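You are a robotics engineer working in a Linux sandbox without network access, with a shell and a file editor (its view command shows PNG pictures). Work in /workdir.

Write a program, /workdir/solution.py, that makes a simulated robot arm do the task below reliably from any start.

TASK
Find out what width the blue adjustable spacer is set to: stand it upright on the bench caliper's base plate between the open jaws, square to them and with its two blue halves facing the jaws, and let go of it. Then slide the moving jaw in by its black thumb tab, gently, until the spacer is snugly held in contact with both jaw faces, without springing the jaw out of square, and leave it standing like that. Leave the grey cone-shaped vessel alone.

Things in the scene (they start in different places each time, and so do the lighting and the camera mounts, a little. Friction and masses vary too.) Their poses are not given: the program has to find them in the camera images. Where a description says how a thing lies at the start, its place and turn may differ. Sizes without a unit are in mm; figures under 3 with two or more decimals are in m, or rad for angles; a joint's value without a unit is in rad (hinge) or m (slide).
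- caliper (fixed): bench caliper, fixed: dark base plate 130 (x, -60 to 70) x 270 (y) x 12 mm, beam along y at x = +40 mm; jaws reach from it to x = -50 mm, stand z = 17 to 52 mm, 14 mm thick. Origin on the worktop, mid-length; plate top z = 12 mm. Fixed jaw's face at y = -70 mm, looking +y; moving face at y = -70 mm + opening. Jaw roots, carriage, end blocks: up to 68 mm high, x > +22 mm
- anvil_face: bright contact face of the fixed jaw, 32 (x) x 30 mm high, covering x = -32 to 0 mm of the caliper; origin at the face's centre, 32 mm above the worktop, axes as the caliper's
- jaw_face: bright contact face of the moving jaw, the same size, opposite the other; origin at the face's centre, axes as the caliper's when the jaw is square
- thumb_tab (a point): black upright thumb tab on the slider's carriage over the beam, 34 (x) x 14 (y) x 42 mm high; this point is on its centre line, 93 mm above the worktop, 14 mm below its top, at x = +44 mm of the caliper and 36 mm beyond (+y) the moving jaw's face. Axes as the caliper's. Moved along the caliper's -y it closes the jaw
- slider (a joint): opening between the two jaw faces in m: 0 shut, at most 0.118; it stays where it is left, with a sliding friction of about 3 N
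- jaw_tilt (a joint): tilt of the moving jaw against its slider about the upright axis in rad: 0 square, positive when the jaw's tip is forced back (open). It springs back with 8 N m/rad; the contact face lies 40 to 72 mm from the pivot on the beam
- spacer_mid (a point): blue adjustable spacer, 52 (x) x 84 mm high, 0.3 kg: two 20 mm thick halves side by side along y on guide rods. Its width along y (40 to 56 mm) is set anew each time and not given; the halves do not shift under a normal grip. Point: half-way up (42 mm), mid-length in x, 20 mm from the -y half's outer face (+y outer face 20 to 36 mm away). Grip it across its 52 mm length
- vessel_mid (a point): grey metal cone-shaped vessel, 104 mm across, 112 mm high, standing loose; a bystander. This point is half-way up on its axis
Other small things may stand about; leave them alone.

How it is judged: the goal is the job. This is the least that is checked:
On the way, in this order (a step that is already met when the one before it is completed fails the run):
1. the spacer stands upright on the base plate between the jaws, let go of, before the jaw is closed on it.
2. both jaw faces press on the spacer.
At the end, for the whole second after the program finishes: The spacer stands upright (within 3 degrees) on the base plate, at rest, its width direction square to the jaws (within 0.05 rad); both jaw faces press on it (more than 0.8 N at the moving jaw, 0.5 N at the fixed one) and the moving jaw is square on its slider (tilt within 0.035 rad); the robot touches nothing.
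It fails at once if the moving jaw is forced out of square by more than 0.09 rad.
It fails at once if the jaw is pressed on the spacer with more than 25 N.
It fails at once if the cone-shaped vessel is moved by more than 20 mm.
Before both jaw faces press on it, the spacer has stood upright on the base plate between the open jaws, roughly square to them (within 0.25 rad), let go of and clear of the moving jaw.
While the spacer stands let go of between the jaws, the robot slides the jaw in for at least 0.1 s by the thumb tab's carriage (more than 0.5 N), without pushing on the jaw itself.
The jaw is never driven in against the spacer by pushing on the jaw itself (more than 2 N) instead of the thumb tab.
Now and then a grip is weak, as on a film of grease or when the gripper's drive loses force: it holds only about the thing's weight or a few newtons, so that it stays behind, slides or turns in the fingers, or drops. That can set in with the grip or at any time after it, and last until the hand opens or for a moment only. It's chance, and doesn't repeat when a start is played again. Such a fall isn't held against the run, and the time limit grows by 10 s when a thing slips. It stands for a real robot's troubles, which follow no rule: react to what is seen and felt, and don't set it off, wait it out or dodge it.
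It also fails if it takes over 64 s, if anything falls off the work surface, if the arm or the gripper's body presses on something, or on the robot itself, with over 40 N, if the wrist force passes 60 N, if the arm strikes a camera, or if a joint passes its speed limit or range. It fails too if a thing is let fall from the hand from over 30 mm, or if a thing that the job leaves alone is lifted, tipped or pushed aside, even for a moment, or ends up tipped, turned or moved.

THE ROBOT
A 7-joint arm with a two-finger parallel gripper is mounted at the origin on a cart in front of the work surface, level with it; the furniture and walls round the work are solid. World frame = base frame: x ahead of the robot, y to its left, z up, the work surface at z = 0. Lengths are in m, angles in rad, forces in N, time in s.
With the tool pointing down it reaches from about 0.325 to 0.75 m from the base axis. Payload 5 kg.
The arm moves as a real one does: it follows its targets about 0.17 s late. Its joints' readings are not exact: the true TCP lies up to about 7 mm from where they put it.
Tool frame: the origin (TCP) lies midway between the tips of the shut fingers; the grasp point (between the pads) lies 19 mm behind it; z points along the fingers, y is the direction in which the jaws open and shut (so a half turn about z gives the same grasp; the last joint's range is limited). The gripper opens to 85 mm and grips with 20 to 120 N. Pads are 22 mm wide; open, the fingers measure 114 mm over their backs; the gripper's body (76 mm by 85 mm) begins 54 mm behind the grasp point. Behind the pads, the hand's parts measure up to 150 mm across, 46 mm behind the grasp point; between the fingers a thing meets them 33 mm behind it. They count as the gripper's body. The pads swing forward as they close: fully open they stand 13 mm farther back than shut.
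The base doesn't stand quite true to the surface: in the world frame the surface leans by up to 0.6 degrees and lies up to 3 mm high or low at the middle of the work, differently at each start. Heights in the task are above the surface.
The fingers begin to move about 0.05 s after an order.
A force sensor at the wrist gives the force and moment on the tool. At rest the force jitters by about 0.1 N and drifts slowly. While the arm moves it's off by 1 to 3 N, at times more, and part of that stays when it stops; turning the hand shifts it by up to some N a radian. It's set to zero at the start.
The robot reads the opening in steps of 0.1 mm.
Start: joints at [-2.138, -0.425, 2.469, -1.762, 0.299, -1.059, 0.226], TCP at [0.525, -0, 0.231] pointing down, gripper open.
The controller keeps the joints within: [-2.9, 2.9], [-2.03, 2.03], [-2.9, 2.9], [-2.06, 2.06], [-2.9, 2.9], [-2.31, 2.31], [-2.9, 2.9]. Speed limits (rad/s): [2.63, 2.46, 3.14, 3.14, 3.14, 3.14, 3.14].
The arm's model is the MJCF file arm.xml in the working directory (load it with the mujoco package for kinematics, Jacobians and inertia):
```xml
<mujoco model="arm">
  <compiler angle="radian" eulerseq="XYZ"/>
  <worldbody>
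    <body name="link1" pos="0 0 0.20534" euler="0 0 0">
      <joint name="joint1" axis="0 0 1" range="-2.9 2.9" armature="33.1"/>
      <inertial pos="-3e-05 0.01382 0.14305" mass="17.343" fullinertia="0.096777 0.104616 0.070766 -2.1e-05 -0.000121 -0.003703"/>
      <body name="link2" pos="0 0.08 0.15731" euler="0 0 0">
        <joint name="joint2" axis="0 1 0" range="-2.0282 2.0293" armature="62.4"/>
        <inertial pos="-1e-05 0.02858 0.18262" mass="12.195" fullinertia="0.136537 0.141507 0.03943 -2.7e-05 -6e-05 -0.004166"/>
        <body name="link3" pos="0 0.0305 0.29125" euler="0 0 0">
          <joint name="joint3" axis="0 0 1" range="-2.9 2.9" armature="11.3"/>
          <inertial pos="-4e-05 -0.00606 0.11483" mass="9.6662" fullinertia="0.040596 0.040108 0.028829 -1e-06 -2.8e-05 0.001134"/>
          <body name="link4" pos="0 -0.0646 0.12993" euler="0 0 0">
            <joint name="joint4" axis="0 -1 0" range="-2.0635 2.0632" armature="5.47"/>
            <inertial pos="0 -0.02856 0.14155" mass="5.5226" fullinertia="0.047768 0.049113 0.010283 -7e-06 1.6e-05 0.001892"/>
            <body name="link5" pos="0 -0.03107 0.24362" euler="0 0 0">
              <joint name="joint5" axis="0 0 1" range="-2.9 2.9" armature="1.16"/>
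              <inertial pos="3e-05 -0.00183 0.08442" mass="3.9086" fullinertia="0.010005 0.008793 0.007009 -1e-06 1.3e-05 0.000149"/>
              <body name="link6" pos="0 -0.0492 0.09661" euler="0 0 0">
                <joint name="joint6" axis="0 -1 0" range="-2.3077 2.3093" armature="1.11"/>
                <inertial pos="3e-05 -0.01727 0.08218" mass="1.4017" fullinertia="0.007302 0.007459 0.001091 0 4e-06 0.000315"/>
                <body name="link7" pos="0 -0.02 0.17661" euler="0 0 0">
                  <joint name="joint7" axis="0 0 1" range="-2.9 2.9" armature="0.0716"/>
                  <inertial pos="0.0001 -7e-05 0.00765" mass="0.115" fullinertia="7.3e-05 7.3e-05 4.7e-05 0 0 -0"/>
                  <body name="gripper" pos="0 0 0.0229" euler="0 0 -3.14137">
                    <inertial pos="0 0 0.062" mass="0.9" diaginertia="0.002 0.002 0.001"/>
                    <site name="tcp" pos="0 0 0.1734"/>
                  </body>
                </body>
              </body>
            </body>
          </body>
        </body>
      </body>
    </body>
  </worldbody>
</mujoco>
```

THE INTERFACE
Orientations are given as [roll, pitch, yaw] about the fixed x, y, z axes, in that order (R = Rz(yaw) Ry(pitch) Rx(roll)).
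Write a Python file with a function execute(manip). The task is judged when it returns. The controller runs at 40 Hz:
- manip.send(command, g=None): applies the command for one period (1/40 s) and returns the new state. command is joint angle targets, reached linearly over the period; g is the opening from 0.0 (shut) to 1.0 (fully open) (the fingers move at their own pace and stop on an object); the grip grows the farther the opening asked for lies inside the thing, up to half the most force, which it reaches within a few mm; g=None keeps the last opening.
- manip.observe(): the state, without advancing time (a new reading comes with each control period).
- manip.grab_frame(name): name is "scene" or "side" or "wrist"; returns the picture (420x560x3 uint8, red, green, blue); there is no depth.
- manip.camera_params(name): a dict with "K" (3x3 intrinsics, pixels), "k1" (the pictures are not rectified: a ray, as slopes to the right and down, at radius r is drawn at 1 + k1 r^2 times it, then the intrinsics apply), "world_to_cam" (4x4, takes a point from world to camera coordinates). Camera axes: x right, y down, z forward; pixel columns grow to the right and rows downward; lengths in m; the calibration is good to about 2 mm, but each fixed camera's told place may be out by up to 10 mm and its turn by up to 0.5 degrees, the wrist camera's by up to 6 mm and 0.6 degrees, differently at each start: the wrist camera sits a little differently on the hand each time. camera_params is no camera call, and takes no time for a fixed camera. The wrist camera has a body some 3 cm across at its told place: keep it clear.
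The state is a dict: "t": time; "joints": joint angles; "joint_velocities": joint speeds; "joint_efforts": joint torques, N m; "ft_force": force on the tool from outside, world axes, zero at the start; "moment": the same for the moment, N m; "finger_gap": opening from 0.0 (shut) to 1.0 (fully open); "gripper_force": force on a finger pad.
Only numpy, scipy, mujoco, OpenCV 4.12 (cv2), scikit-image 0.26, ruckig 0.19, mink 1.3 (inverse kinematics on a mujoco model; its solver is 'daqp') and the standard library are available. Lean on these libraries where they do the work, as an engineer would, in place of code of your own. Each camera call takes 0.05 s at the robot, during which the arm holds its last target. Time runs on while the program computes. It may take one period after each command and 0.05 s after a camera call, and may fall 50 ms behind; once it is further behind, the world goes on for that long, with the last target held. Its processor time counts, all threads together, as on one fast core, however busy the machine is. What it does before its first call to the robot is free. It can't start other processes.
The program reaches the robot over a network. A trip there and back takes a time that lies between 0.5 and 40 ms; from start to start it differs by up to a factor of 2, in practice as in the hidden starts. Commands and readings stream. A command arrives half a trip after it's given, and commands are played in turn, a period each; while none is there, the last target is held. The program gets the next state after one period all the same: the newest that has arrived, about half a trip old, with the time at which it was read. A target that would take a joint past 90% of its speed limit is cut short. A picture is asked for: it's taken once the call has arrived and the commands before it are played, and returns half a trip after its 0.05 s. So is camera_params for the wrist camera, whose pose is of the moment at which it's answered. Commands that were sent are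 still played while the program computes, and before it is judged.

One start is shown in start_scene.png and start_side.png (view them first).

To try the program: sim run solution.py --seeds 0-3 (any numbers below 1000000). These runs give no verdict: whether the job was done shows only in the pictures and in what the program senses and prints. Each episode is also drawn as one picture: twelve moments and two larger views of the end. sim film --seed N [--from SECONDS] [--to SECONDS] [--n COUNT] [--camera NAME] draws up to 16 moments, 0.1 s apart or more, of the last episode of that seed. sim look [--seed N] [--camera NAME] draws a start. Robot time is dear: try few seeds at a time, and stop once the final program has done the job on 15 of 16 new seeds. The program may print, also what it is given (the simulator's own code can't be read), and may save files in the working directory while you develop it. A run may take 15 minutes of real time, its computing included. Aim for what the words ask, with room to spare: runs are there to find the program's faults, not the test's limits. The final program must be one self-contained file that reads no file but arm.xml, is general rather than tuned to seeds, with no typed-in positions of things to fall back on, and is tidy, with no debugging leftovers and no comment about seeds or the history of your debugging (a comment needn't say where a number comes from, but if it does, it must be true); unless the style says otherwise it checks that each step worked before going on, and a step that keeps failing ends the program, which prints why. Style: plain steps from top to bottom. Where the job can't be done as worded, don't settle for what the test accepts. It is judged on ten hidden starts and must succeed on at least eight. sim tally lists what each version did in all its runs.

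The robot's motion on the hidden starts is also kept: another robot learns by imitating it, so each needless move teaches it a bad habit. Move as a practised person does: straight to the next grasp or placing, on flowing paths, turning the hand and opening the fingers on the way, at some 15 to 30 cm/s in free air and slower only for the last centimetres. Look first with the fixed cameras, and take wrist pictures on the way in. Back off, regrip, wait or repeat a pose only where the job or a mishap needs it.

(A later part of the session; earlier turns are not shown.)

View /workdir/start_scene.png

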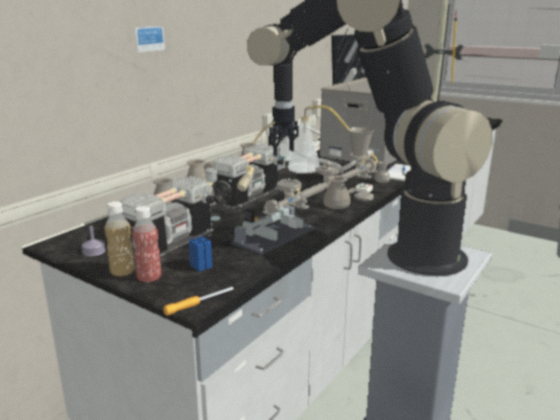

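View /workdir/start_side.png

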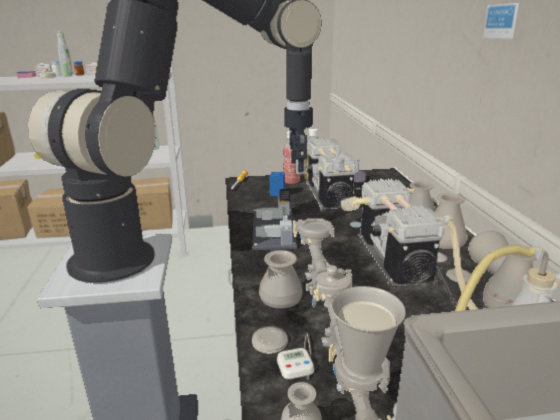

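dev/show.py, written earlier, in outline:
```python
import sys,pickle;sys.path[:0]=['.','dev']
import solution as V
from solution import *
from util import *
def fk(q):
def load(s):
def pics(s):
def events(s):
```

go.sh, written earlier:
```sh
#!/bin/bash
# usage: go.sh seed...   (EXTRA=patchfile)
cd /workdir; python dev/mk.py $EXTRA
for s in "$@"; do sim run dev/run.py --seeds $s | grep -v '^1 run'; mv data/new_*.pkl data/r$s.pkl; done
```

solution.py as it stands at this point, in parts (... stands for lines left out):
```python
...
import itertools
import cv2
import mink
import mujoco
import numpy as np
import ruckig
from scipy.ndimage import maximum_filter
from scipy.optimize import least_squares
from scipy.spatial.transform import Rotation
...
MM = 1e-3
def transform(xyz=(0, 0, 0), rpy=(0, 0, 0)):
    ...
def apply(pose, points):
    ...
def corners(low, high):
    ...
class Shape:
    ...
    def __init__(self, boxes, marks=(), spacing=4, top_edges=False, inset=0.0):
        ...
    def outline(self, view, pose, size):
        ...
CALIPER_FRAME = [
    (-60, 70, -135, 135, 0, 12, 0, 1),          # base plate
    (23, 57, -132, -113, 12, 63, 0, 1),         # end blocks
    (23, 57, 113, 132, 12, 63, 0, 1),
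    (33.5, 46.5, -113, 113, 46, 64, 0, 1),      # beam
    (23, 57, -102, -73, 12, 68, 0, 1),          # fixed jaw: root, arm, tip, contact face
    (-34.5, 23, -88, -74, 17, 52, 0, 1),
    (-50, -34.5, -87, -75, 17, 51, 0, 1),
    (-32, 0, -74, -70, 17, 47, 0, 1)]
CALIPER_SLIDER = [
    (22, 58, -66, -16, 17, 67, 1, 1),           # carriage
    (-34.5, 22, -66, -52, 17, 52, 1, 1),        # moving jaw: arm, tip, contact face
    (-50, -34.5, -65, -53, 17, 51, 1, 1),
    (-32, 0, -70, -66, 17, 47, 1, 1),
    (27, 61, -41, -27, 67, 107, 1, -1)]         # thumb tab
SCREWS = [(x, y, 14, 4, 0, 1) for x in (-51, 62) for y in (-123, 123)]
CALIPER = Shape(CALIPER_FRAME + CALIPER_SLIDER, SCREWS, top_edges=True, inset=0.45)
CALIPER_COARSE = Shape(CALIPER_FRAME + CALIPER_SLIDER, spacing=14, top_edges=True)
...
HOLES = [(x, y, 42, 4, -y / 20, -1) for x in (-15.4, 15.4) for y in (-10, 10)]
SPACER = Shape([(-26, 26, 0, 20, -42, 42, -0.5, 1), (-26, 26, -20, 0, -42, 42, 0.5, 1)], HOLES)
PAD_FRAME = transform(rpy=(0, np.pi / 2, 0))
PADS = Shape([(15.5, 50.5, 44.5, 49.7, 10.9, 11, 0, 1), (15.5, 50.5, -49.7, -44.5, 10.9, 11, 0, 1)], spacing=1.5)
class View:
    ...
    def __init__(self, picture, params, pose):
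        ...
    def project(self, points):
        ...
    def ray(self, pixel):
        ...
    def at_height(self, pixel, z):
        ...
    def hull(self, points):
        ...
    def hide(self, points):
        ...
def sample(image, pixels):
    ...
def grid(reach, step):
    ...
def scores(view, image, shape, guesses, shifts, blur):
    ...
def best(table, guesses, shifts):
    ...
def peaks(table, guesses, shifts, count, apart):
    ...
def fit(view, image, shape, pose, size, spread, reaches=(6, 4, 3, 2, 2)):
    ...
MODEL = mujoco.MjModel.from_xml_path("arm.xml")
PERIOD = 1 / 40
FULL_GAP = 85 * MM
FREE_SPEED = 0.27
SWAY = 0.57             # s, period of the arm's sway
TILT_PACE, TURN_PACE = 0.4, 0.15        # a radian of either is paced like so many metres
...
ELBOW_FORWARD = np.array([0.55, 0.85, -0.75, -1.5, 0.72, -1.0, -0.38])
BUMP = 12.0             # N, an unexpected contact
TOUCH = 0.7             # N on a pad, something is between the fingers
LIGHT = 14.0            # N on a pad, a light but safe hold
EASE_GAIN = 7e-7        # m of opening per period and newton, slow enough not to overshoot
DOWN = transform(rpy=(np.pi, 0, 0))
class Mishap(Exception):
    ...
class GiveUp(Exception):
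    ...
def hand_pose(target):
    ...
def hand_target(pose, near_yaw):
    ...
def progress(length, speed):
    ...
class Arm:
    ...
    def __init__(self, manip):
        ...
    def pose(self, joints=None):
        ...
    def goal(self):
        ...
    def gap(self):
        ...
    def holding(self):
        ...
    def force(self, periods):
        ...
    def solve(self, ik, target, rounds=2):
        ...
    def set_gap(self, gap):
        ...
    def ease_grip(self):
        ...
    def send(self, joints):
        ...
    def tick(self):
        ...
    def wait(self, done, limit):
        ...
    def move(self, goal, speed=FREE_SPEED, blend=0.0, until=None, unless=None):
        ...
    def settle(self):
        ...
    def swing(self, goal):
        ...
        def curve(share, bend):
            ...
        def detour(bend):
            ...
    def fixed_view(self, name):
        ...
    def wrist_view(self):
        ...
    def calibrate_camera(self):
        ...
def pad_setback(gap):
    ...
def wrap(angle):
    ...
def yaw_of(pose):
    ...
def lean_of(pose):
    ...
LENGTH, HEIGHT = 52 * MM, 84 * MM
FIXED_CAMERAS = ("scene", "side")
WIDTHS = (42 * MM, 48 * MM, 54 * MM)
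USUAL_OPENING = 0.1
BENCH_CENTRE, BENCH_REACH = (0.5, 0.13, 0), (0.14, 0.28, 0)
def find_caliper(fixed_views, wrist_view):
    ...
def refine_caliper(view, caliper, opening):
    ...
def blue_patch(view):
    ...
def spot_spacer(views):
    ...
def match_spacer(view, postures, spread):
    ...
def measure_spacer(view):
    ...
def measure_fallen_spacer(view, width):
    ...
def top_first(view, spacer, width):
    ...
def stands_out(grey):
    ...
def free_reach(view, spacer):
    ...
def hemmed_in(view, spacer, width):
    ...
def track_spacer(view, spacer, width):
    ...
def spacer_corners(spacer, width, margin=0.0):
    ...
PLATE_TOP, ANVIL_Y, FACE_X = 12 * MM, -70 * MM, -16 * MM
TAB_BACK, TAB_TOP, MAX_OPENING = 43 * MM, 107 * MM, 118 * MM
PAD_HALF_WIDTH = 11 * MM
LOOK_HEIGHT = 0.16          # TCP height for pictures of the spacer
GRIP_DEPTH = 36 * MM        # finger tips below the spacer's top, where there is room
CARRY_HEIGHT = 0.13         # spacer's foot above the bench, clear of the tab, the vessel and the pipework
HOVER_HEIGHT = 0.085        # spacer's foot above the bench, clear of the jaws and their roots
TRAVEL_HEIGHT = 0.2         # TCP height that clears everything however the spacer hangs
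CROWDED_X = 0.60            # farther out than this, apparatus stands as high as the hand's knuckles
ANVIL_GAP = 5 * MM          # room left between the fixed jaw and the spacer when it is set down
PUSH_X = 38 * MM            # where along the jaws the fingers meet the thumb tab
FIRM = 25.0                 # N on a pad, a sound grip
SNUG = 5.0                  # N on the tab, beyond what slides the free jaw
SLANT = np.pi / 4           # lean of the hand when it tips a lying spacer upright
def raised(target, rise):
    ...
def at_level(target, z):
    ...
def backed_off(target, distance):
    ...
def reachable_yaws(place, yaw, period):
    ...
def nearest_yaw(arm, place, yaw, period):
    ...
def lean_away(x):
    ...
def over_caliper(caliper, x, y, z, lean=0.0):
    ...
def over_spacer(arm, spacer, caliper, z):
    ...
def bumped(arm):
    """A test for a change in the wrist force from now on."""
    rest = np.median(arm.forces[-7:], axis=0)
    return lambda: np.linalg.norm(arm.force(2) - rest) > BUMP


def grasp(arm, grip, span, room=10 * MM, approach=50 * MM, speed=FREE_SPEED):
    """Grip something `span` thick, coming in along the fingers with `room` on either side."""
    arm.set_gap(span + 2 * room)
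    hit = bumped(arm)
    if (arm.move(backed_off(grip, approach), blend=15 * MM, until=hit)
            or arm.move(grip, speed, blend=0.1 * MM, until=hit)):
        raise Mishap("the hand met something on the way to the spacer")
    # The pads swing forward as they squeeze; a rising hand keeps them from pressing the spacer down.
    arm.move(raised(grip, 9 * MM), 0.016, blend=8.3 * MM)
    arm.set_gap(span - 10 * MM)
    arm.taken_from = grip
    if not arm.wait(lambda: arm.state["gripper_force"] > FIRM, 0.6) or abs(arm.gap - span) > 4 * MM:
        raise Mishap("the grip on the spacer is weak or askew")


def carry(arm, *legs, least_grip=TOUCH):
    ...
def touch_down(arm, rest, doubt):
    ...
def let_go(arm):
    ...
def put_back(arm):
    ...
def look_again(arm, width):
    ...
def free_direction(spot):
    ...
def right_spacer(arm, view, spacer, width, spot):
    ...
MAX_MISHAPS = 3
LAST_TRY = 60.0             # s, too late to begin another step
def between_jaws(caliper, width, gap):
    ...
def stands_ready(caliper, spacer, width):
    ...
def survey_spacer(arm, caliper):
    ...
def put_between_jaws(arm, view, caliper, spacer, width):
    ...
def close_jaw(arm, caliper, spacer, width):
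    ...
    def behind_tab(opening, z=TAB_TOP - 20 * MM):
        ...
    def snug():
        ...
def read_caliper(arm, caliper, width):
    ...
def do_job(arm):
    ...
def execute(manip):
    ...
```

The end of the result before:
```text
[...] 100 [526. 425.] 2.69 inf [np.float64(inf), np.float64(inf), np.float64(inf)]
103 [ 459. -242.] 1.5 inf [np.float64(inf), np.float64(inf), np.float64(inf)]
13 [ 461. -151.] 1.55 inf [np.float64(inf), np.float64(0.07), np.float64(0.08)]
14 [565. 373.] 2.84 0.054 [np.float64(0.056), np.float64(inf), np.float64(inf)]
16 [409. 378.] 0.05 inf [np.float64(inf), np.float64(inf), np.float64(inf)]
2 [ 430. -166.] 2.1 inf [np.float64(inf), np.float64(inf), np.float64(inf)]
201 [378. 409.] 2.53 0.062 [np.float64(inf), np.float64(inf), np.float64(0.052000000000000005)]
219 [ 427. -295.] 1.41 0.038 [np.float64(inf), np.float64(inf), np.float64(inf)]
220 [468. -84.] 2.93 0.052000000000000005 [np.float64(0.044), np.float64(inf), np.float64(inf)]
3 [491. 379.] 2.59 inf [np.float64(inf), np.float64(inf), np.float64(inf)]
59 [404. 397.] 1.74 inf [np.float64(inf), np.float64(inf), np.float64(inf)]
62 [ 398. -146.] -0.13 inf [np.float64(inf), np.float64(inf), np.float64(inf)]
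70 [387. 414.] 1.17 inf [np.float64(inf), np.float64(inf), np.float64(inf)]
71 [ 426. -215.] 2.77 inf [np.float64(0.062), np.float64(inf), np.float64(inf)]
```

```bash
cd /workdir && dev/go.sh 220 14; python dev/summ.py 220 14; python dev/show.py 220 4.2 6.4 3
```

```text
seed 220: ran (19.37 s, 0.56 s of it while the program computed)
  peaks (forces smoothed over 0.04 s; joint_speed as a share of its limit): {'wrist_N': 16.39, 'joint_speed': 0.64}
  printed:
    The spacer is set to 52.2 mm by the caliper (51.5 mm by camera alone).
seed 220 drawn, picture: /workdir/pics/film_91_220.png
seed 14: ran (21.11 s, 0.92 s of it while the program computed)
  peaks (forces smoothed over 0.04 s; joint_speed as a share of its limit): {'wrist_N': 9.44, 'joint_speed': 0.63}
  printed:
    The spacer is set to 49.5 mm by the caliper (49.1 mm by camera alone).
seed 14 drawn, picture: /workdir/pics/film_92_14.png
220 T 18.0 pickF 26 lightF 21-30 downF 22 placed [-0.   4.9  0.8] -0.002 final [-0.7  0.7 -3.2] -0.013 open0 98 slide 3.8 peak 9.9 q [100.  81.  70.  89.  84.  73.]
14 T 19.7 pickF 9 lightF 20-28 downF 5 placed [-0.1  5.   1.1] -0.0 final [-0.7  0.6 -3. ] -0.01 open0 103 slide 3.1 peak 9.2 q [100.  81.  67.  89.  67.  78.]
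4.25 [467.3 -85.2 106.4] [465.3 -89.6 122. ] [-0.8  0.8  0.9] gap 62.0/62 F 0
4.33 [467.5 -84.4  98.8] [466.1 -87.7 114.8] [ 0.2  1.6 -0.5] gap 62.0/62 F 0
4.40 [467.6 -84.3  92. ] [466.9 -86.1 107.8] [0.1 1.2 0.4] gap 62.0/62 F 0
4.47 [467.6 -84.3  85.4] [467.3 -84.9 100.7] [0.2 0.6 0.5] gap 62.0/62 F 0
4.55 [467.6 -84.3  78.8] [467.5 -84.1  93.6] [-0.   1.   0.7] gap 62.0/62 F 0
4.62 [467.6 -84.3  72.3] [467.6 -83.7  86.9] [-0.5  1.  -0.1] gap 62.0/62 F 0
4.70 [467.6 -84.3  65.7] [467.7 -83.7  80.4] [-0.1  0.6  0.3] gap 62.0/62 F 0
4.78 [467.6 -84.3  59.6] [467.8 -84.   73.9] [-0.8  1.7  0. ] gap 62.0/62 F 0
4.85 [467.6 -84.3  56. ] [467.7 -84.2  67.4] [-0.3  1.3  0.3] gap 62.0/62 F 0
4.92 [467.6 -84.3  55.2] [467.3 -84.4  61.4] [-0.8  1.3  0. ] gap 62.0/62 F 0
5.00 [467.6 -84.3  55.3] [466.6 -84.5  56.8] [-0.6  0.8 -0.3] gap 62.0/62 F 0
5.08 [467.6 -84.3  56. ] [466.3 -84.2  54.5] [-0.4  0.7 -0.2] gap 62.0/62 F 0
5.15 [467.6 -84.3  57.1] [466.6 -84.2  54.4] [-0.6  0.8  0.1] gap 60.6/42 F 0
5.22 [467.6 -84.3  58.3] [467.2 -84.6  55.8] [-5.9  4.  25.3] gap 50.5/42 F 53
5.30 [467.6 -84.3  60.1] [468.  -84.8  57.3] [-0.5  0.9 -3.8] gap 50.3/42 F 63
5.38 [467.6 -84.3  65. ] [467.9 -84.4  58.7] [-0.4  1.  -3. ] gap 50.3/42 F 63
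5.45 [467.6 -84.3  74.4] [467.3 -84.5  60.6] [-0.4  1.  -4.1] gap 50.3/42 F 63
5.53 [467.6 -84.3  88.3] [466.4 -84.7  64.5] [-0.4  0.9 -4.3] gap 50.3/42 F 63
5.60 [467.6 -84.3 105.6] [465.6 -84.8  72.2] [-0.4  0.8 -4.5] gap 50.3/42 F 63
5.67 [467.6 -84.3 123.4] [465.6 -84.8  84.7] [-1.6  0.6 -4.6] gap 50.3/42 F 63
5.75 [467.6 -84.3 140.8] [466.5 -84.4 101.1] [-1.1  0.8 -4.1] gap 50.3/42 F 63
5.83 [467.6 -84.3 158.2] [467.7 -83.9 119.5] [ 0.   0.6 -4.3] gap 50.3/42 F 63
5.90 [467.4 -83.5 174.2] [468.6 -83.6 138.1] [ 0.   1.4 -3.4] gap 50.3/42 F 63
5.97 [466.9 -80.5 186.1] [469.  -83.3 156. ] [-0.1  1.4 -3.6] gap 50.3/42 F 63
6.05 [466.  -74.8 193.5] [469.  -82.8 172. ] [-1.1 -0.  -3.3] gap 50.3/42 F 63
6.12 [464.6 -66.4 196.5] [468.6 -80.9 184.9] [ 0.6 -0.7 -2.9] gap 50.3/42 F 63
6.20 [462.8 -55.5 196.8] [467.5 -76.3 193.1] [-1.1  0.9 -3.1] gap 50.3/42 F 63
6.28 [460.5 -41.9 196.8] [466.5 -68.4 196.6] [ 0.3  0.1 -3.2] gap 50.3/42 F 63
6.35 [457.8 -25.7 196.8] [463.7 -57.3 196.6] [-0.2  0.1 -3.2] gap 50.3/42 F 63
```

```bash
cd /workdir && python - <<'E'
s=open('solution.py').read()
a="    arm.move(raised(grip, 9 * MM), 0.016, blend=8.3 * MM)\n"
assert a in s
s=s.replace(a,"    # The less room they have to cover, the later they start.\n    arm.move(raised(grip, 9 * MM), 0.016, blend=5.8 * MM + room / 4)\n")
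open('solution.py','w').write(s)
E
md5sum solution.py; sim run solution.py --seeds 224-227 | grep -v drawn
```

```text
46b4238ea7a892d48aa3835bd57fa394  solution.py
seed 224: ran (20.5 s, 1.18 s of it while the program computed)
  peaks (forces smoothed over 0.04 s; joint_speed as a share of its limit): {'wrist_N': 10.18, 'joint_speed': 0.71}
  printed:
    The spacer is set to 50.4 mm by the caliper (50.1 mm by camera alone).
seed 225: ran (20.47 s, 1.22 s of it while the program computed)
  peaks (forces smoothed over 0.04 s; joint_speed as a share of its limit): {'wrist_N': 10.04, 'joint_speed': 0.7}
  printed:
    The spacer is set to 54.1 mm by the caliper (53.4 mm by camera alone).
seed 226: ran (21.3 s, 1.38 s of it while the program computed)
  peaks (forces smoothed over 0.04 s; joint_speed as a share of its limit): {'wrist_N': 10.05, 'joint_speed': 0.64}
  printed:
    The spacer is set to 44.0 mm by the caliper (43.8 mm by camera alone).
seed 227: ran (21.37 s, 1.31 s of it while the program computed)
  peaks (forces smoothed over 0.04 s; joint_speed as a share of its limit): {'wrist_N': 10.84, 'joint_speed': 0.69}
  printed:
    The spacer is set to 46.6 mm by the caliper (46.5 mm by camera alone).
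4 run
```

```bash
cd /workdir && sim run solution.py --seeds 228-231 | grep -v drawn
```

```text
seed 228: ran (21.31 s, 1.18 s of it while the program computed)
  peaks (forces smoothed over 0.04 s; joint_speed as a share of its limit): {'wrist_N': 10.84, 'joint_speed': 0.7}
  printed:
    The spacer is set to 46.8 mm by the caliper (46.1 mm by camera alone).
seed 229: ran (30.64 s, 1.49 s of it while the program computed)
  peaks (forces smoothed over 0.04 s; joint_speed as a share of its limit): {'wrist_N': 26.68, 'joint_speed': 0.74}
  printed:
    Mishap: the spacer met something.
    Mishap: the spacer met something.
    The spacer is set to 47.5 mm by the caliper (47.1 mm by camera alone).
seed 230: ran (20.48 s, 1.21 s of it while the program computed)
  peaks (forces smoothed over 0.04 s; joint_speed as a share of its limit): {'wrist_N': 10.4, 'joint_speed': 0.74}
  printed:
    The spacer is set to 54.0 mm by the caliper (53.9 mm by camera alone).
seed 231: ran (21.52 s, 1.34 s of it while the program computed)
  peaks (forces smoothed over 0.04 s; joint_speed as a share of its limit): {'wrist_N': 9.84, 'joint_speed': 0.68}
  printed:
    The spacer is set to 48.3 mm by the caliper (47.6 mm by camera alone).
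4 run
```

```bash
cd /workdir && sim film --seed 229 --from 5 --to 14 --n 16 --camera wrist | tee /dev/stderr | sed 's/picture: //' | xargs -I{} cp {} a.png; sim tally | tail -1
```

View /workdir/a.png

```text
version 36, solution.py as it stands: 8 runs, on seeds 224-231; peak wrist force 27 N, highest fall 0 mm, largest shift of a thing to be left alone 0 mm
picture: /workdir/pics/part_15_229.png
```

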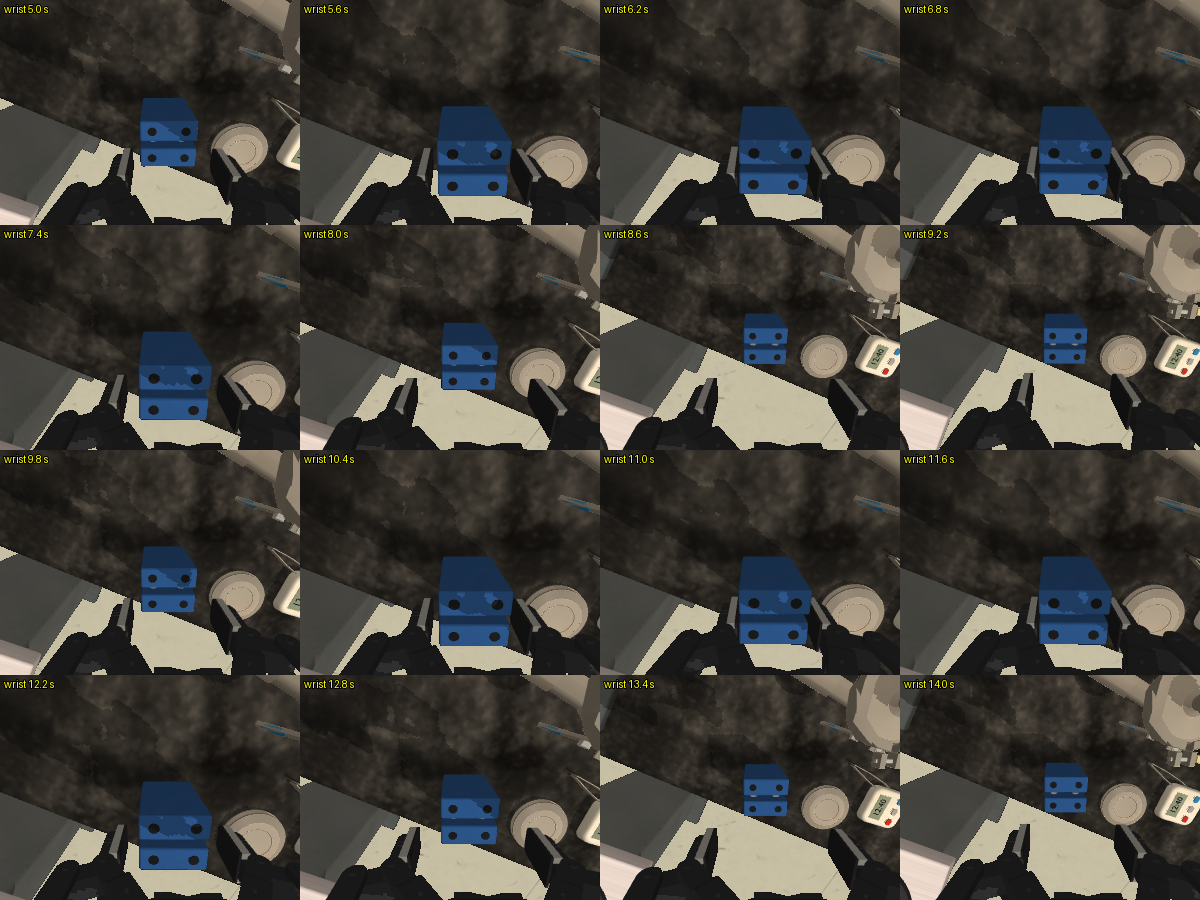

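```bash
cd /workdir && cat > dev/x.py <<'E'
_c=carry
def carry(arm,*a,**k):
    try: _c(arm,*a,**k)
    except Mishap as m: print(m);arm.wait(lambda:False,.2)
    raise GiveUp('enough')
E
EXTRA=dev/x.py dev/go.sh 229; python - <<'E'
import sys;sys.path[:0]=['.','dev']
from show import *
for s in (229,14,201):
    g=[e for e in load(s)[2] if e[0]=='grasp'][0];print(s,g[2]);trace(s,g[2]-.3,g[2]+.15,1)
E
```

```text
seed 229: ran (7.02 s, 0.59 s of it while the program computed)
  peaks (forces smoothed over 0.04 s; joint_speed as a share of its limit): {'wrist_N': 8.89, 'joint_speed': 0.64}
  printed:
    the spacer met something
    Stopped: enough.
seed 229 drawn, picture: /workdir/pics/film_101_229.png
229 5.4833
5.18 [ 403.3 -274.9   58.3] [ 402.5 -274.5   59.8] [ 0.9 -0.1 -0.2] gap 62.0/62 F 0
5.21 [ 403.3 -274.9   58.5] [ 402.3 -274.5   58.8] [ 0.4  0.2 -0.6] gap 62.0/62 F 0
5.23 [ 403.3 -274.9   58.7] [ 402.2 -274.5   58.2] [ 0.2 -0.  -0.5] gap 62.0/62 F 0
5.26 [ 403.3 -274.9   59. ] [ 402.1 -274.6   57.8] [ 0.2 -0.1 -0.3] gap 62.0/62 F 0
5.28 [ 403.3 -274.9   59.3] [ 402.1 -274.7   57.6] [ 0.4 -0.1 -0.1] gap 62.0/62 F 0
5.31 [ 403.3 -274.9   59.7] [ 402.2 -274.7   57.6] [ 0.5 -0.1 -0.2] gap 62.0/62 F 0
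5.33 [ 403.3 -274.9   60.1] [ 402.3 -274.8   57.8] [ 0.5  0.1 -0.2] gap 62.0/62 F 0
5.36 [ 403.3 -274.9   60.5] [ 402.4 -275.    58.1] [ 0.4  0.3 -0.3] gap 62.0/42 F 0
5.38 [ 403.3 -274.9   60.9] [ 402.6 -275.1   58.5] [ 0.5  0.4 -0.3] gap 62.0/42 F 0
5.41 [ 403.3 -274.9   61.3] [ 402.8 -275.3   58.9] [ 0.5  0.3 -0. ] gap 60.6/42 F 0
5.43 [ 403.3 -274.9   61.7] [ 403.  -275.4   59.4] [ 0.9  0.3 -0.1] gap 57.3/42 F 0
5.46 [ 403.3 -274.9   62.1] [ 403.2 -275.4   59.9] [0.8 2.9 0.6] gap 53.8/42 F 1
5.48 [ 403.3 -274.9   62.5] [ 403.4 -275.5   60.5] [-0.9  2.6 31.1] gap 50.6/42 F 55
5.51 [ 403.3 -274.9   62.9] [ 403.5 -275.5   60.9] [ 0.6  0.5 -3.7] gap 50.4/42 F 63
5.53 [ 403.5 -275.5   60.9] [ 403.6 -275.5   61.4] [ 1.3 -0.2 -2.2] gap 50.4/42 F 63
5.56 [ 403.5 -275.5   60.9] [ 403.6 -275.4   61.8] [ 0.4  0.1 -3.4] gap 50.4/42 F 63
5.58 [ 403.5 -275.5   60.9] [ 403.6 -275.4   62.2] [ 0.4  0.3 -2.6] gap 50.4/42 F 63
5.61 [ 403.5 -275.5   60.9] [ 403.7 -275.4   62.5] [ 0.4  0.  -2.7] gap 50.4/42 F 63
5.63 [ 403.5 -275.5   60.9] [ 403.8 -275.4   62.6] [ 0.6  0.4 -2.8] gap 50.4/42 F 63
14 6.025
5.75 [565.2 372.7  57.8] [564.8 372.6  61.7] [ 0.3  0.5 -0.1] gap 62.0/62 F 0
5.78 [565.2 372.7  57.8] [564.7 372.5  60.2] [-0.   0.3 -0.3] gap 62.0/62 F 0
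5.80 [565.2 372.7  57.9] [564.6 372.4  59.1] [-0.2  0.2 -0.4] gap 62.0/62 F 0
5.83 [565.2 372.7  58.1] [564.5 372.3  58.2] [-0.3 -0.2 -0.7] gap 62.0/62 F 0
5.85 [565.2 372.7  58.3] [564.5 372.2  57.6] [-0.2  0.2 -0.6] gap 62.0/62 F 0
5.88 [565.2 372.7  58.6] [564.5 372.2  57.2] [-0.1  0.5 -0.6] gap 62.0/62 F 0
5.90 [565.2 372.7  59. ] [564.6 372.2  57.1] [-0.   0.3 -0.6] gap 62.0/42 F 0
5.92 [565.2 372.7  59.3] [564.7 372.3  57.2] [-0.1  0.3 -0.1] gap 62.0/42 F 0
5.95 [565.2 372.7  59.7] [564.8 372.3  57.4] [-0.1  0.2 -0.4] gap 59.6/42 F 0
5.97 [565.2 372.7  60.1] [564.9 372.4  57.7] [ 0.   0.1 -0.3] gap 56.2/42 F 0
6.00 [565.2 372.7  60.5] [565.  372.5  58.1] [-8.3  2.2  3.2] gap 52.6/42 F 2
6.03 [565.2 372.7  60.9] [565.3 372.6  58.7] [ 0.3  0.3 -2.2] gap 50.4/42 F 64
6.05 [565.2 372.7  61.3] [565.4 372.6  59. ] [-1.1 -0.9 -4.9] gap 50.4/42 F 63
6.08 [565.2 372.7  61.9] [565.6 372.8  59.6] [ 0.7  0.3 -1.8] gap 50.4/42 F 63
6.10 [565.1 372.7  62.7] [565.6 372.9  60. ] [ 0.   0.7 -4. ] gap 50.4/42 F 63
6.12 [565.  372.7  63.8] [565.6 373.   60.5] [ 0.3  0.5 -2.8] gap 50.4/42 F 63
6.15 [564.7 372.7  65.4] [565.4 373.1  60.9] [-0.1  0.5 -3.8] gap 50.4/42 F 63
6.17 [564.4 372.7  67.5] [565.2 373.1  61.3] [ 0.4  0.8 -3.4] gap 50.4/42 F 63
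201 5.2667
4.97 [377.7 409.3  34.1] [376.9 408.7  35. ] [-0.1  0.1 -0.7] gap 72.1/72 F 0
4.99 [377.7 409.3  34.3] [376.9 408.5  34.1] [-0.3  0.2 -0.4] gap 72.1/72 F 0
5.02 [377.7 409.3  34.5] [376.9 408.4  33.6] [-0.4  0.2 -0.4] gap 72.1/72 F 0
5.04 [377.7 409.3  34.8] [377.  408.3  33.3] [-0.3  0.4 -0.3] gap 72.1/72 F 0
5.07 [377.7 409.3  35.2] [377.1 408.4  33.2] [-0.4  0.2  0. ] gap 72.1/42 F 0
5.09 [377.7 409.3  35.5] [377.2 408.4  33.3] [-0.2  0.3  0.4] gap 72.1/42 F 0
5.12 [377.7 409.3  35.9] [377.4 408.5  33.6] [ 0.   0.2 -0.2] gap 69.6/42 F 0
5.14 [377.7 409.3  36.3] [377.5 408.7  34. ] [-0.2  0.3  0.1] gap 66.3/42 F 0
5.17 [377.7 409.3  36.7] [377.7 408.9  34.4] [-0.3 -0.2  0.3] gap 62.7/42 F 0
5.19 [377.7 409.3  37.1] [377.8 409.1  34.9] [-0.4  0.   0.2] gap 59.1/42 F 0
5.22 [377.7 409.3  37.5] [378.  409.3  35.4] [-0.1  0.2  0.4] gap 55.5/42 F 0
5.24 [377.7 409.3  37.9] [378.1 409.6  36. ] [-0.   0.1  1.4] gap 51.7/42 F 2
5.27 [377.7 409.3  38.3] [378.2 409.8  36.5] [ 0.9 -0.1 -2.5] gap 51.1/42 F 63
5.29 [377.7 409.3  38.7] [378.2 410.   37. ] [-0.3  0.7 -2.2] gap 51.1/42 F 63
5.32 [377.7 409.3  39.3] [378.1 410.1  37.4] [-0.7  0.7 -2.6] gap 51.1/42 F 63
5.34 [377.7 409.3  40. ] [378.  410.1  37.9] [-0.7  0.5 -2.5] gap 51.1/42 F 63
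5.37 [377.7 409.3  41.2] [378.  410.   38.3] [-0.5  0.4 -2.9] gap 51.1/42 F 63
5.39 [377.7 409.3  42.9] [378.  409.8  38.6] [-0.4  0.3 -2.8] gap 51.1/42 F 63
5.42 [377.7 409.3  45. ] [377.9 409.6  39. ] [-0.6  0.5 -2.8] gap 51.1/42 F 63
```

```bash
cd /workdir && python - <<'E'
s=open('solution.py').read()
a='''    rest = np.median(arm.forces[-7:], axis=0)
    return lambda: np.linalg.norm(arm.force(2) - rest) > BUMP
'''
assert a in s
s=s.replace(a,'''    rest, start = np.median(arm.forces[-7:], axis=0), len(arm.forces)
    return lambda: len(arm.forces) >= start + 2 and np.linalg.norm(arm.force(2) - rest) > BUMP
''')
open('solution.py','w').write(s)
E
md5sum solution.py; sim run solution.py --seeds 229 | grep -v drawn;  sim run solution.py --seeds 232-235 | grep -v drawn
```

```text
7fae5cec8b805c3b6d5e8c43fbd06b0a  solution.py
seed 229: ran (20.26 s, 0.53 s of it while the program computed)
  peaks (forces smoothed over 0.04 s; joint_speed as a share of its limit): {'wrist_N': 10.16, 'joint_speed': 0.75}
  printed:
    The spacer is set to 47.5 mm by the caliper (47.2 mm by camera alone).
1 run
seed 232: ran (22.06 s, 1.83 s of it while the program computed)
  peaks (forces smoothed over 0.04 s; joint_speed as a share of its limit): {'wrist_N': 10.77, 'joint_speed': 0.67}
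  printed:
    The spacer is set to 46.3 mm by the caliper (45.7 mm by camera alone).
seed 233: ran (20.68 s, 1.15 s of it while the program computed)
  peaks (forces smoothed over 0.04 s; joint_speed as a share of its limit): {'wrist_N': 11.35, 'joint_speed': 0.75}
  printed:
    The spacer is set to 51.5 mm by the caliper (51.2 mm by camera alone).
seed 234: ran (21.57 s, 1.82 s of it while the program computed)
  peaks (forces smoothed over 0.04 s; joint_speed as a share of its limit): {'wrist_N': 15.12, 'joint_speed': 0.68}
  printed:
    The spacer is set to 51.8 mm by the caliper (51.5 mm by camera alone).
seed 235: ran (21.27 s, 1.87 s of it while the program computed)
  peaks (forces smoothed over 0.04 s; joint_speed as a share of its limit): {'wrist_N': 15.51, 'joint_speed': 0.69}
  printed:
    The spacer is set to 46.6 mm by the caliper (46.7 mm by camera alone).
4 run
```

```bash
cd /workdir && sim run solution.py --seeds 236-239 | grep -v drawn
```

```text
seed 236: ran (21.02 s, 1.17 s of it while the program computed)
  peaks (forces smoothed over 0.04 s; joint_speed as a share of its limit): {'wrist_N': 9.03, 'joint_speed': 0.59}
  printed:
    The spacer is set to 50.3 mm by the caliper (49.4 mm by camera alone).
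seed 237: ran (20.4 s, 0.72 s of it while the program computed)
  peaks (forces smoothed over 0.04 s; joint_speed as a share of its limit): {'wrist_N': 17.44, 'joint_speed': 0.69}
  printed:
    The spacer is set to 43.5 mm by the caliper (43.4 mm by camera alone).
seed 238: ran (20.23 s, 1.06 s of it while the program computed)
  peaks (forces smoothed over 0.04 s; joint_speed as a share of its limit): {'wrist_N': 10.96, 'joint_speed': 0.67}
  printed:
    The spacer is set to 50.8 mm by the caliper (50.4 mm by camera alone).
seed 239: ran (20.88 s, 1.06 s of it while the program computed)
  peaks (forces smoothed over 0.04 s; joint_speed as a share of its limit): {'wrist_N': 12.41, 'joint_speed': 0.64}
  printed:
    The spacer is set to 46.0 mm by the caliper (45.0 mm by camera alone).
4 run
```

```bash
cd /workdir && sim run solution.py --seeds 240-243 | grep -v drawn
```

```text
seed 240: ran (21.53 s, 1.56 s of it while the program computed)
  peaks (forces smoothed over 0.04 s; joint_speed as a share of its limit): {'wrist_N': 11.25, 'joint_speed': 0.64}
  printed:
    The spacer is set to 43.8 mm by the caliper (43.1 mm by camera alone).
seed 241: ran (21.99 s, 1.18 s of it while the program computed)
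  peaks (forces smoothed over 0.04 s; joint_speed as a share of its limit): {'wrist_N': 13.52, 'joint_speed': 0.69}
  printed:
    The spacer is set to 49.0 mm by the caliper (48.8 mm by camera alone).
seed 242: ran (21.95 s, 1.69 s of it while the program computed)
  peaks (forces smoothed over 0.04 s; joint_speed as a share of its limit): {'wrist_N': 16.3, 'joint_speed': 0.66}
  printed:
    The spacer is set to 46.4 mm by the caliper (46.3 mm by camera alone).
seed 243: ran (21.22 s, 0.68 s of it while the program computed)
  peaks (forces smoothed over 0.04 s; joint_speed as a share of its limit): {'wrist_N': 13.13, 'joint_speed': 0.64}
  printed:
    The spacer is set to 47.0 mm by the caliper (46.3 mm by camera alone).
4 run
```

```bash
cd /workdir && sim run solution.py --seeds 244-247 | grep -v drawn; sim tally | tail -12; md5sum solution.py; awk 'length>120{print FNR}' solution.py; python - <<'E'
import cv2,glob,os,numpy as np
ims=[]
for s in range(232,248):
    im=cv2.imread(max(glob.glob(f'pics/film_*_{s}.png'),key=os.path.getmtime))[675:1025,130:530].copy();cv2.putText(im,str(s),(5,340),0,.8,(0,255,255),2);ims.append(im)
cv2.imwrite('a.png',np.vstack([np.hstack(ims[i:i+4]) for i in range(0,16,4)]))
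E
```

View /workdir/a.png

```text
seed 244: ran (21.29 s, 1.27 s of it while the program computed)
  peaks (forces smoothed over 0.04 s; joint_speed as a share of its limit): {'wrist_N': 10.67, 'joint_speed': 0.75}
  printed:
    The spacer is set to 43.1 mm by the caliper (42.8 mm by camera alone).
seed 245: ran (21.12 s, 1.05 s of it while the program computed)
  peaks (forces smoothed over 0.04 s; joint_speed as a share of its limit): {'wrist_N': 11.24, 'joint_speed': 0.64}
  printed:
    The spacer is set to 48.9 mm by the caliper (48.6 mm by camera alone).
seed 246: ran (21.58 s, 1.65 s of it while the program computed)
  peaks (forces smoothed over 0.04 s; joint_speed as a share of its limit): {'wrist_N': 8.68, 'joint_speed': 0.64}
  printed:
    The spacer is set to 45.2 mm by the caliper (44.6 mm by camera alone).
seed 247: ran (21.01 s, 1.23 s of it while the program computed)
  peaks (forces smoothed over 0.04 s; joint_speed as a share of its limit): {'wrist_N': 15.79, 'joint_speed': 0.7}
  printed:
    The spacer is set to 46.7 mm by the caliper (46.4 mm by camera alone).
4 run
version 27, solution.py: 16 runs, on seeds 204-219; peak wrist force 44 N, highest fall 0 mm, largest shift of a thing to be left alone 0 mm
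version 28, dev/run.py: 1 runs, on seeds 219; peak wrist force 10 N, highest fall 0 mm, largest shift of a thing to be left alone 0 mm
version 29, dev/run.py: 1 runs, on seeds 219; peak wrist force 6 N, highest fall 1 mm, largest shift of a thing to be left alone 0 mm
version 30, dev/run.py: 1 runs, on seeds 70; peak wrist force 17 N, highest fall 0 mm, largest shift of a thing to be left alone 0 mm
version 31, dev/run.py: 1 runs, on seeds 219; peak wrist force 9 N, highest fall 0 mm, largest shift of a thing to be left alone 0 mm
version 32, dev/run.py: 1 runs, on seeds 70; peak wrist force 35 N, highest fall 0 mm, largest shift of a thing to be left alone 0 mm
version 33, solution.py: 4 runs, on seeds 220-223; peak wrist force 72 N, highest fall 0 mm, largest shift of a thing to be left alone 0 mm
version 34, dev/run.py: 1 runs, on seeds 220; peak wrist force 1 N, highest fall 0 mm, largest shift of a thing to be left alone 0 mm
version 35, dev/run.py: 2 runs, on seeds 14,220; peak wrist force 16 N, highest fall 0 mm, largest shift of a thing to be left alone 0 mm
version 36, solution.py: 8 runs, on seeds 224-231; peak wrist force 27 N, highest fall 0 mm, largest shift of a thing to be left alone 0 mm
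version 37, dev/run.py: 1 runs, on seeds 229; peak wrist force 9 N, highest fall 0 mm, largest shift of a thing to be left alone 0 mm
version 38, solution.py as it stands: 17 runs, on seeds 229,232-247; peak wrist force 17 N, highest fall 0 mm, largest shift of a thing to be left alone 0 mm
7fae5cec8b805c3b6d5e8c43fbd06b0a  solution.py
```

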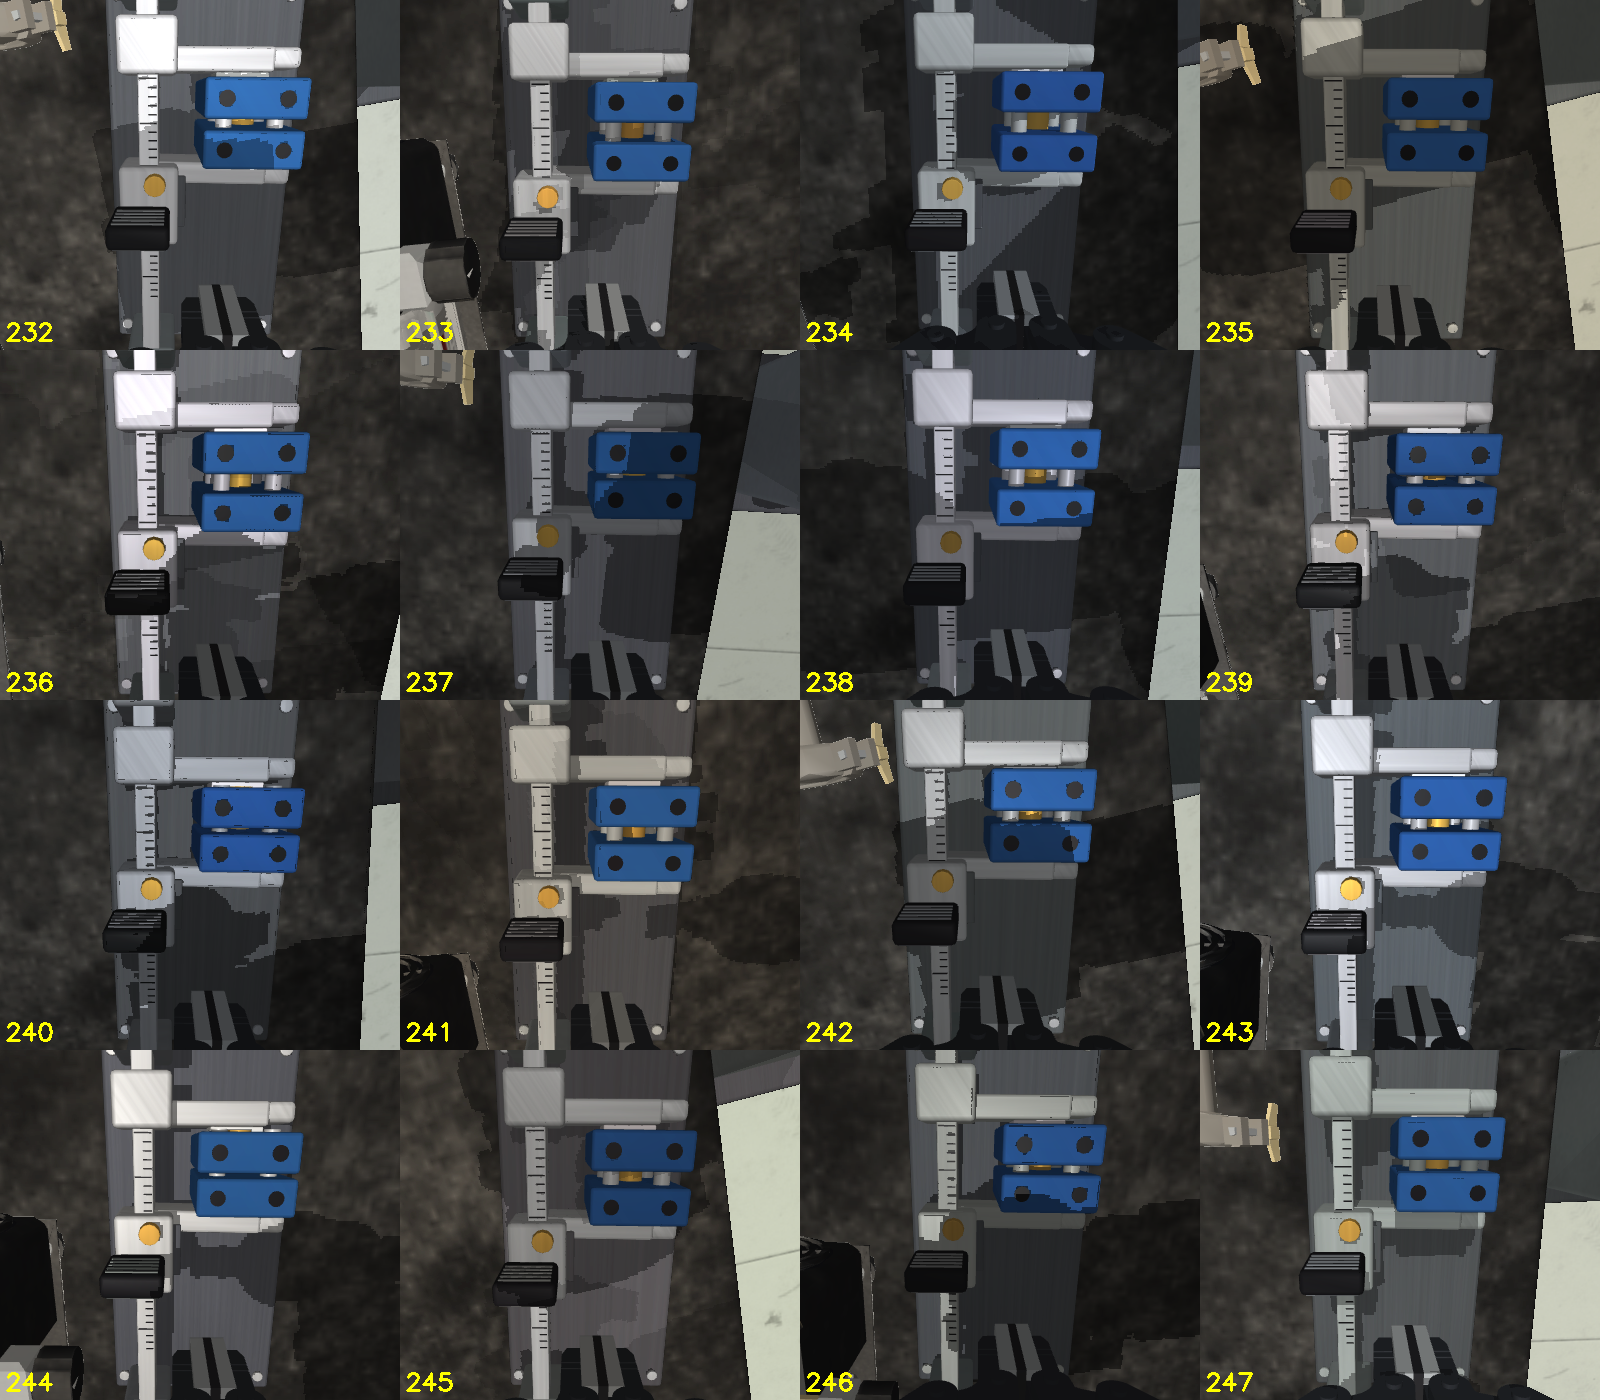

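```bash
cd /workdir && python - <<'E'
import sys;sys.path[:0]=['.','dev']
from show import *
import solution as S
exec(open('dev/kt.py').read().split('for g in')[0])
for s in (3,2):   # recorded pictures of a toppled and a leaning spacer
    log,fr,ev=load(s);sp=[e for e in ev if e[0]=='fit' and e[4]=='SPACER'];fi=sorted({e[2] for e in sp})
    first=max((e[5] for e in sp if e[2]==fi[0]),key=lambda r:r[0]);w=first[2]
    vs=[View(fr[i][1],WP,[e for e in sp if e[2]==i][0][3]) for i in fi[1:3]]
    m=M();o=m.observe;a=Arm(m);G={'gap':.085}
    m.observe=lambda:dict(o(),finger_gap=(w if s==3 else LENGTH)/.085,gripper_force=60)
    a.swing(np.array([.47,.25,.16,0,0,-1.5]));it=iter(vs);a.wrist_view=lambda:(next(it),None)
    put_back(a);view,P=look_again(a,w);print(s,P[:3,3]*1000,'lean',round(lean_of(P),2),'hemmed',hemmed_in(view,P,w))
    right_spacer(a,view,P,w,first[1][:3,3]-(0,0,.042));put_back(a);print(' ok',a.goal,a.taken_from)
E
sed -n '/^def do_job/,$p' solution.py; md5sum solution.py
```

```text
3 [561.35 237.89  19.07] lean 1.58 hemmed False
 ok [ 0.49  0.38  0.01  0.   -0.48  2.44] None
2 [437.55 180.49  52.74] lean 0.77 hemmed True
 ok [ 0.43 -0.18  0.03  0.    0.77 -1.94] None
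def do_job(arm):
    # 1. Find the caliper and the spacer roughly, go above the spacer and measure it.
    fixed_views = [arm.fixed_view(name) for name in FIXED_CAMERAS]
    arm.calibrate_camera()
    caliper = find_caliper(fixed_views, arm.wrist_view()[0])
    arm.swing(over_spacer(arm, spot_spacer(fixed_views), caliper, LOOK_HEIGHT))
    view, spacer, width = survey_spacer(arm, caliper)
    spot = spacer[:3, 3] - (0, 0, HEIGHT / 2)

    # 2. Stand the spacer between the jaws. After a mishap, look where it is and go on from there.
    mishaps = 0
    while spacer is None or not stands_ready(caliper, spacer, width):
        if mishaps > MAX_MISHAPS or arm.state["t"] > LAST_TRY:
            put_back(arm)
            raise GiveUp("the spacer could not be stood between the jaws")
        try:
            if spacer is None:
                put_back(arm)
                view, spacer = look_again(arm, width)
                if stands_ready(caliper, spacer, width):
                    caliper, _ = refine_caliper(view, caliper, USUAL_OPENING)
            elif lean_of(spacer) > 0.12:
                right_spacer(arm, view, spacer, width, spot)
                spacer = None
            else:
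                spacer, caliper = put_between_jaws(arm, view, caliper, spacer, width)
        except Mishap as mishap:
            print(f"Mishap: {mishap}.")
            spacer, mishaps = None, mishaps + 1

    # 3. Slide the jaw in, check that it is shut on the spacer and read the caliper.
    for _ in range(2):
        close_jaw(arm, caliper, spacer, width)
        spacer, opening = read_caliper(arm, caliper, width)
        if abs(opening - width) < 2 * MM:
            print(f"The spacer is set to {opening / MM:.1f} mm by the caliper ({width / MM:.1f} mm by camera alone).")
            return
    raise GiveUp(f"the jaws stay {opening / MM:.1f} mm apart on a spacer of about {width / MM:.1f} mm")


def execute(manip):
    try:
        do_job(Arm(manip))
    except (GiveUp, Mishap) as reason:
        print(f"Stopped: {reason}.")
7fae5cec8b805c3b6d5e8c43fbd06b0a  solution.py
```

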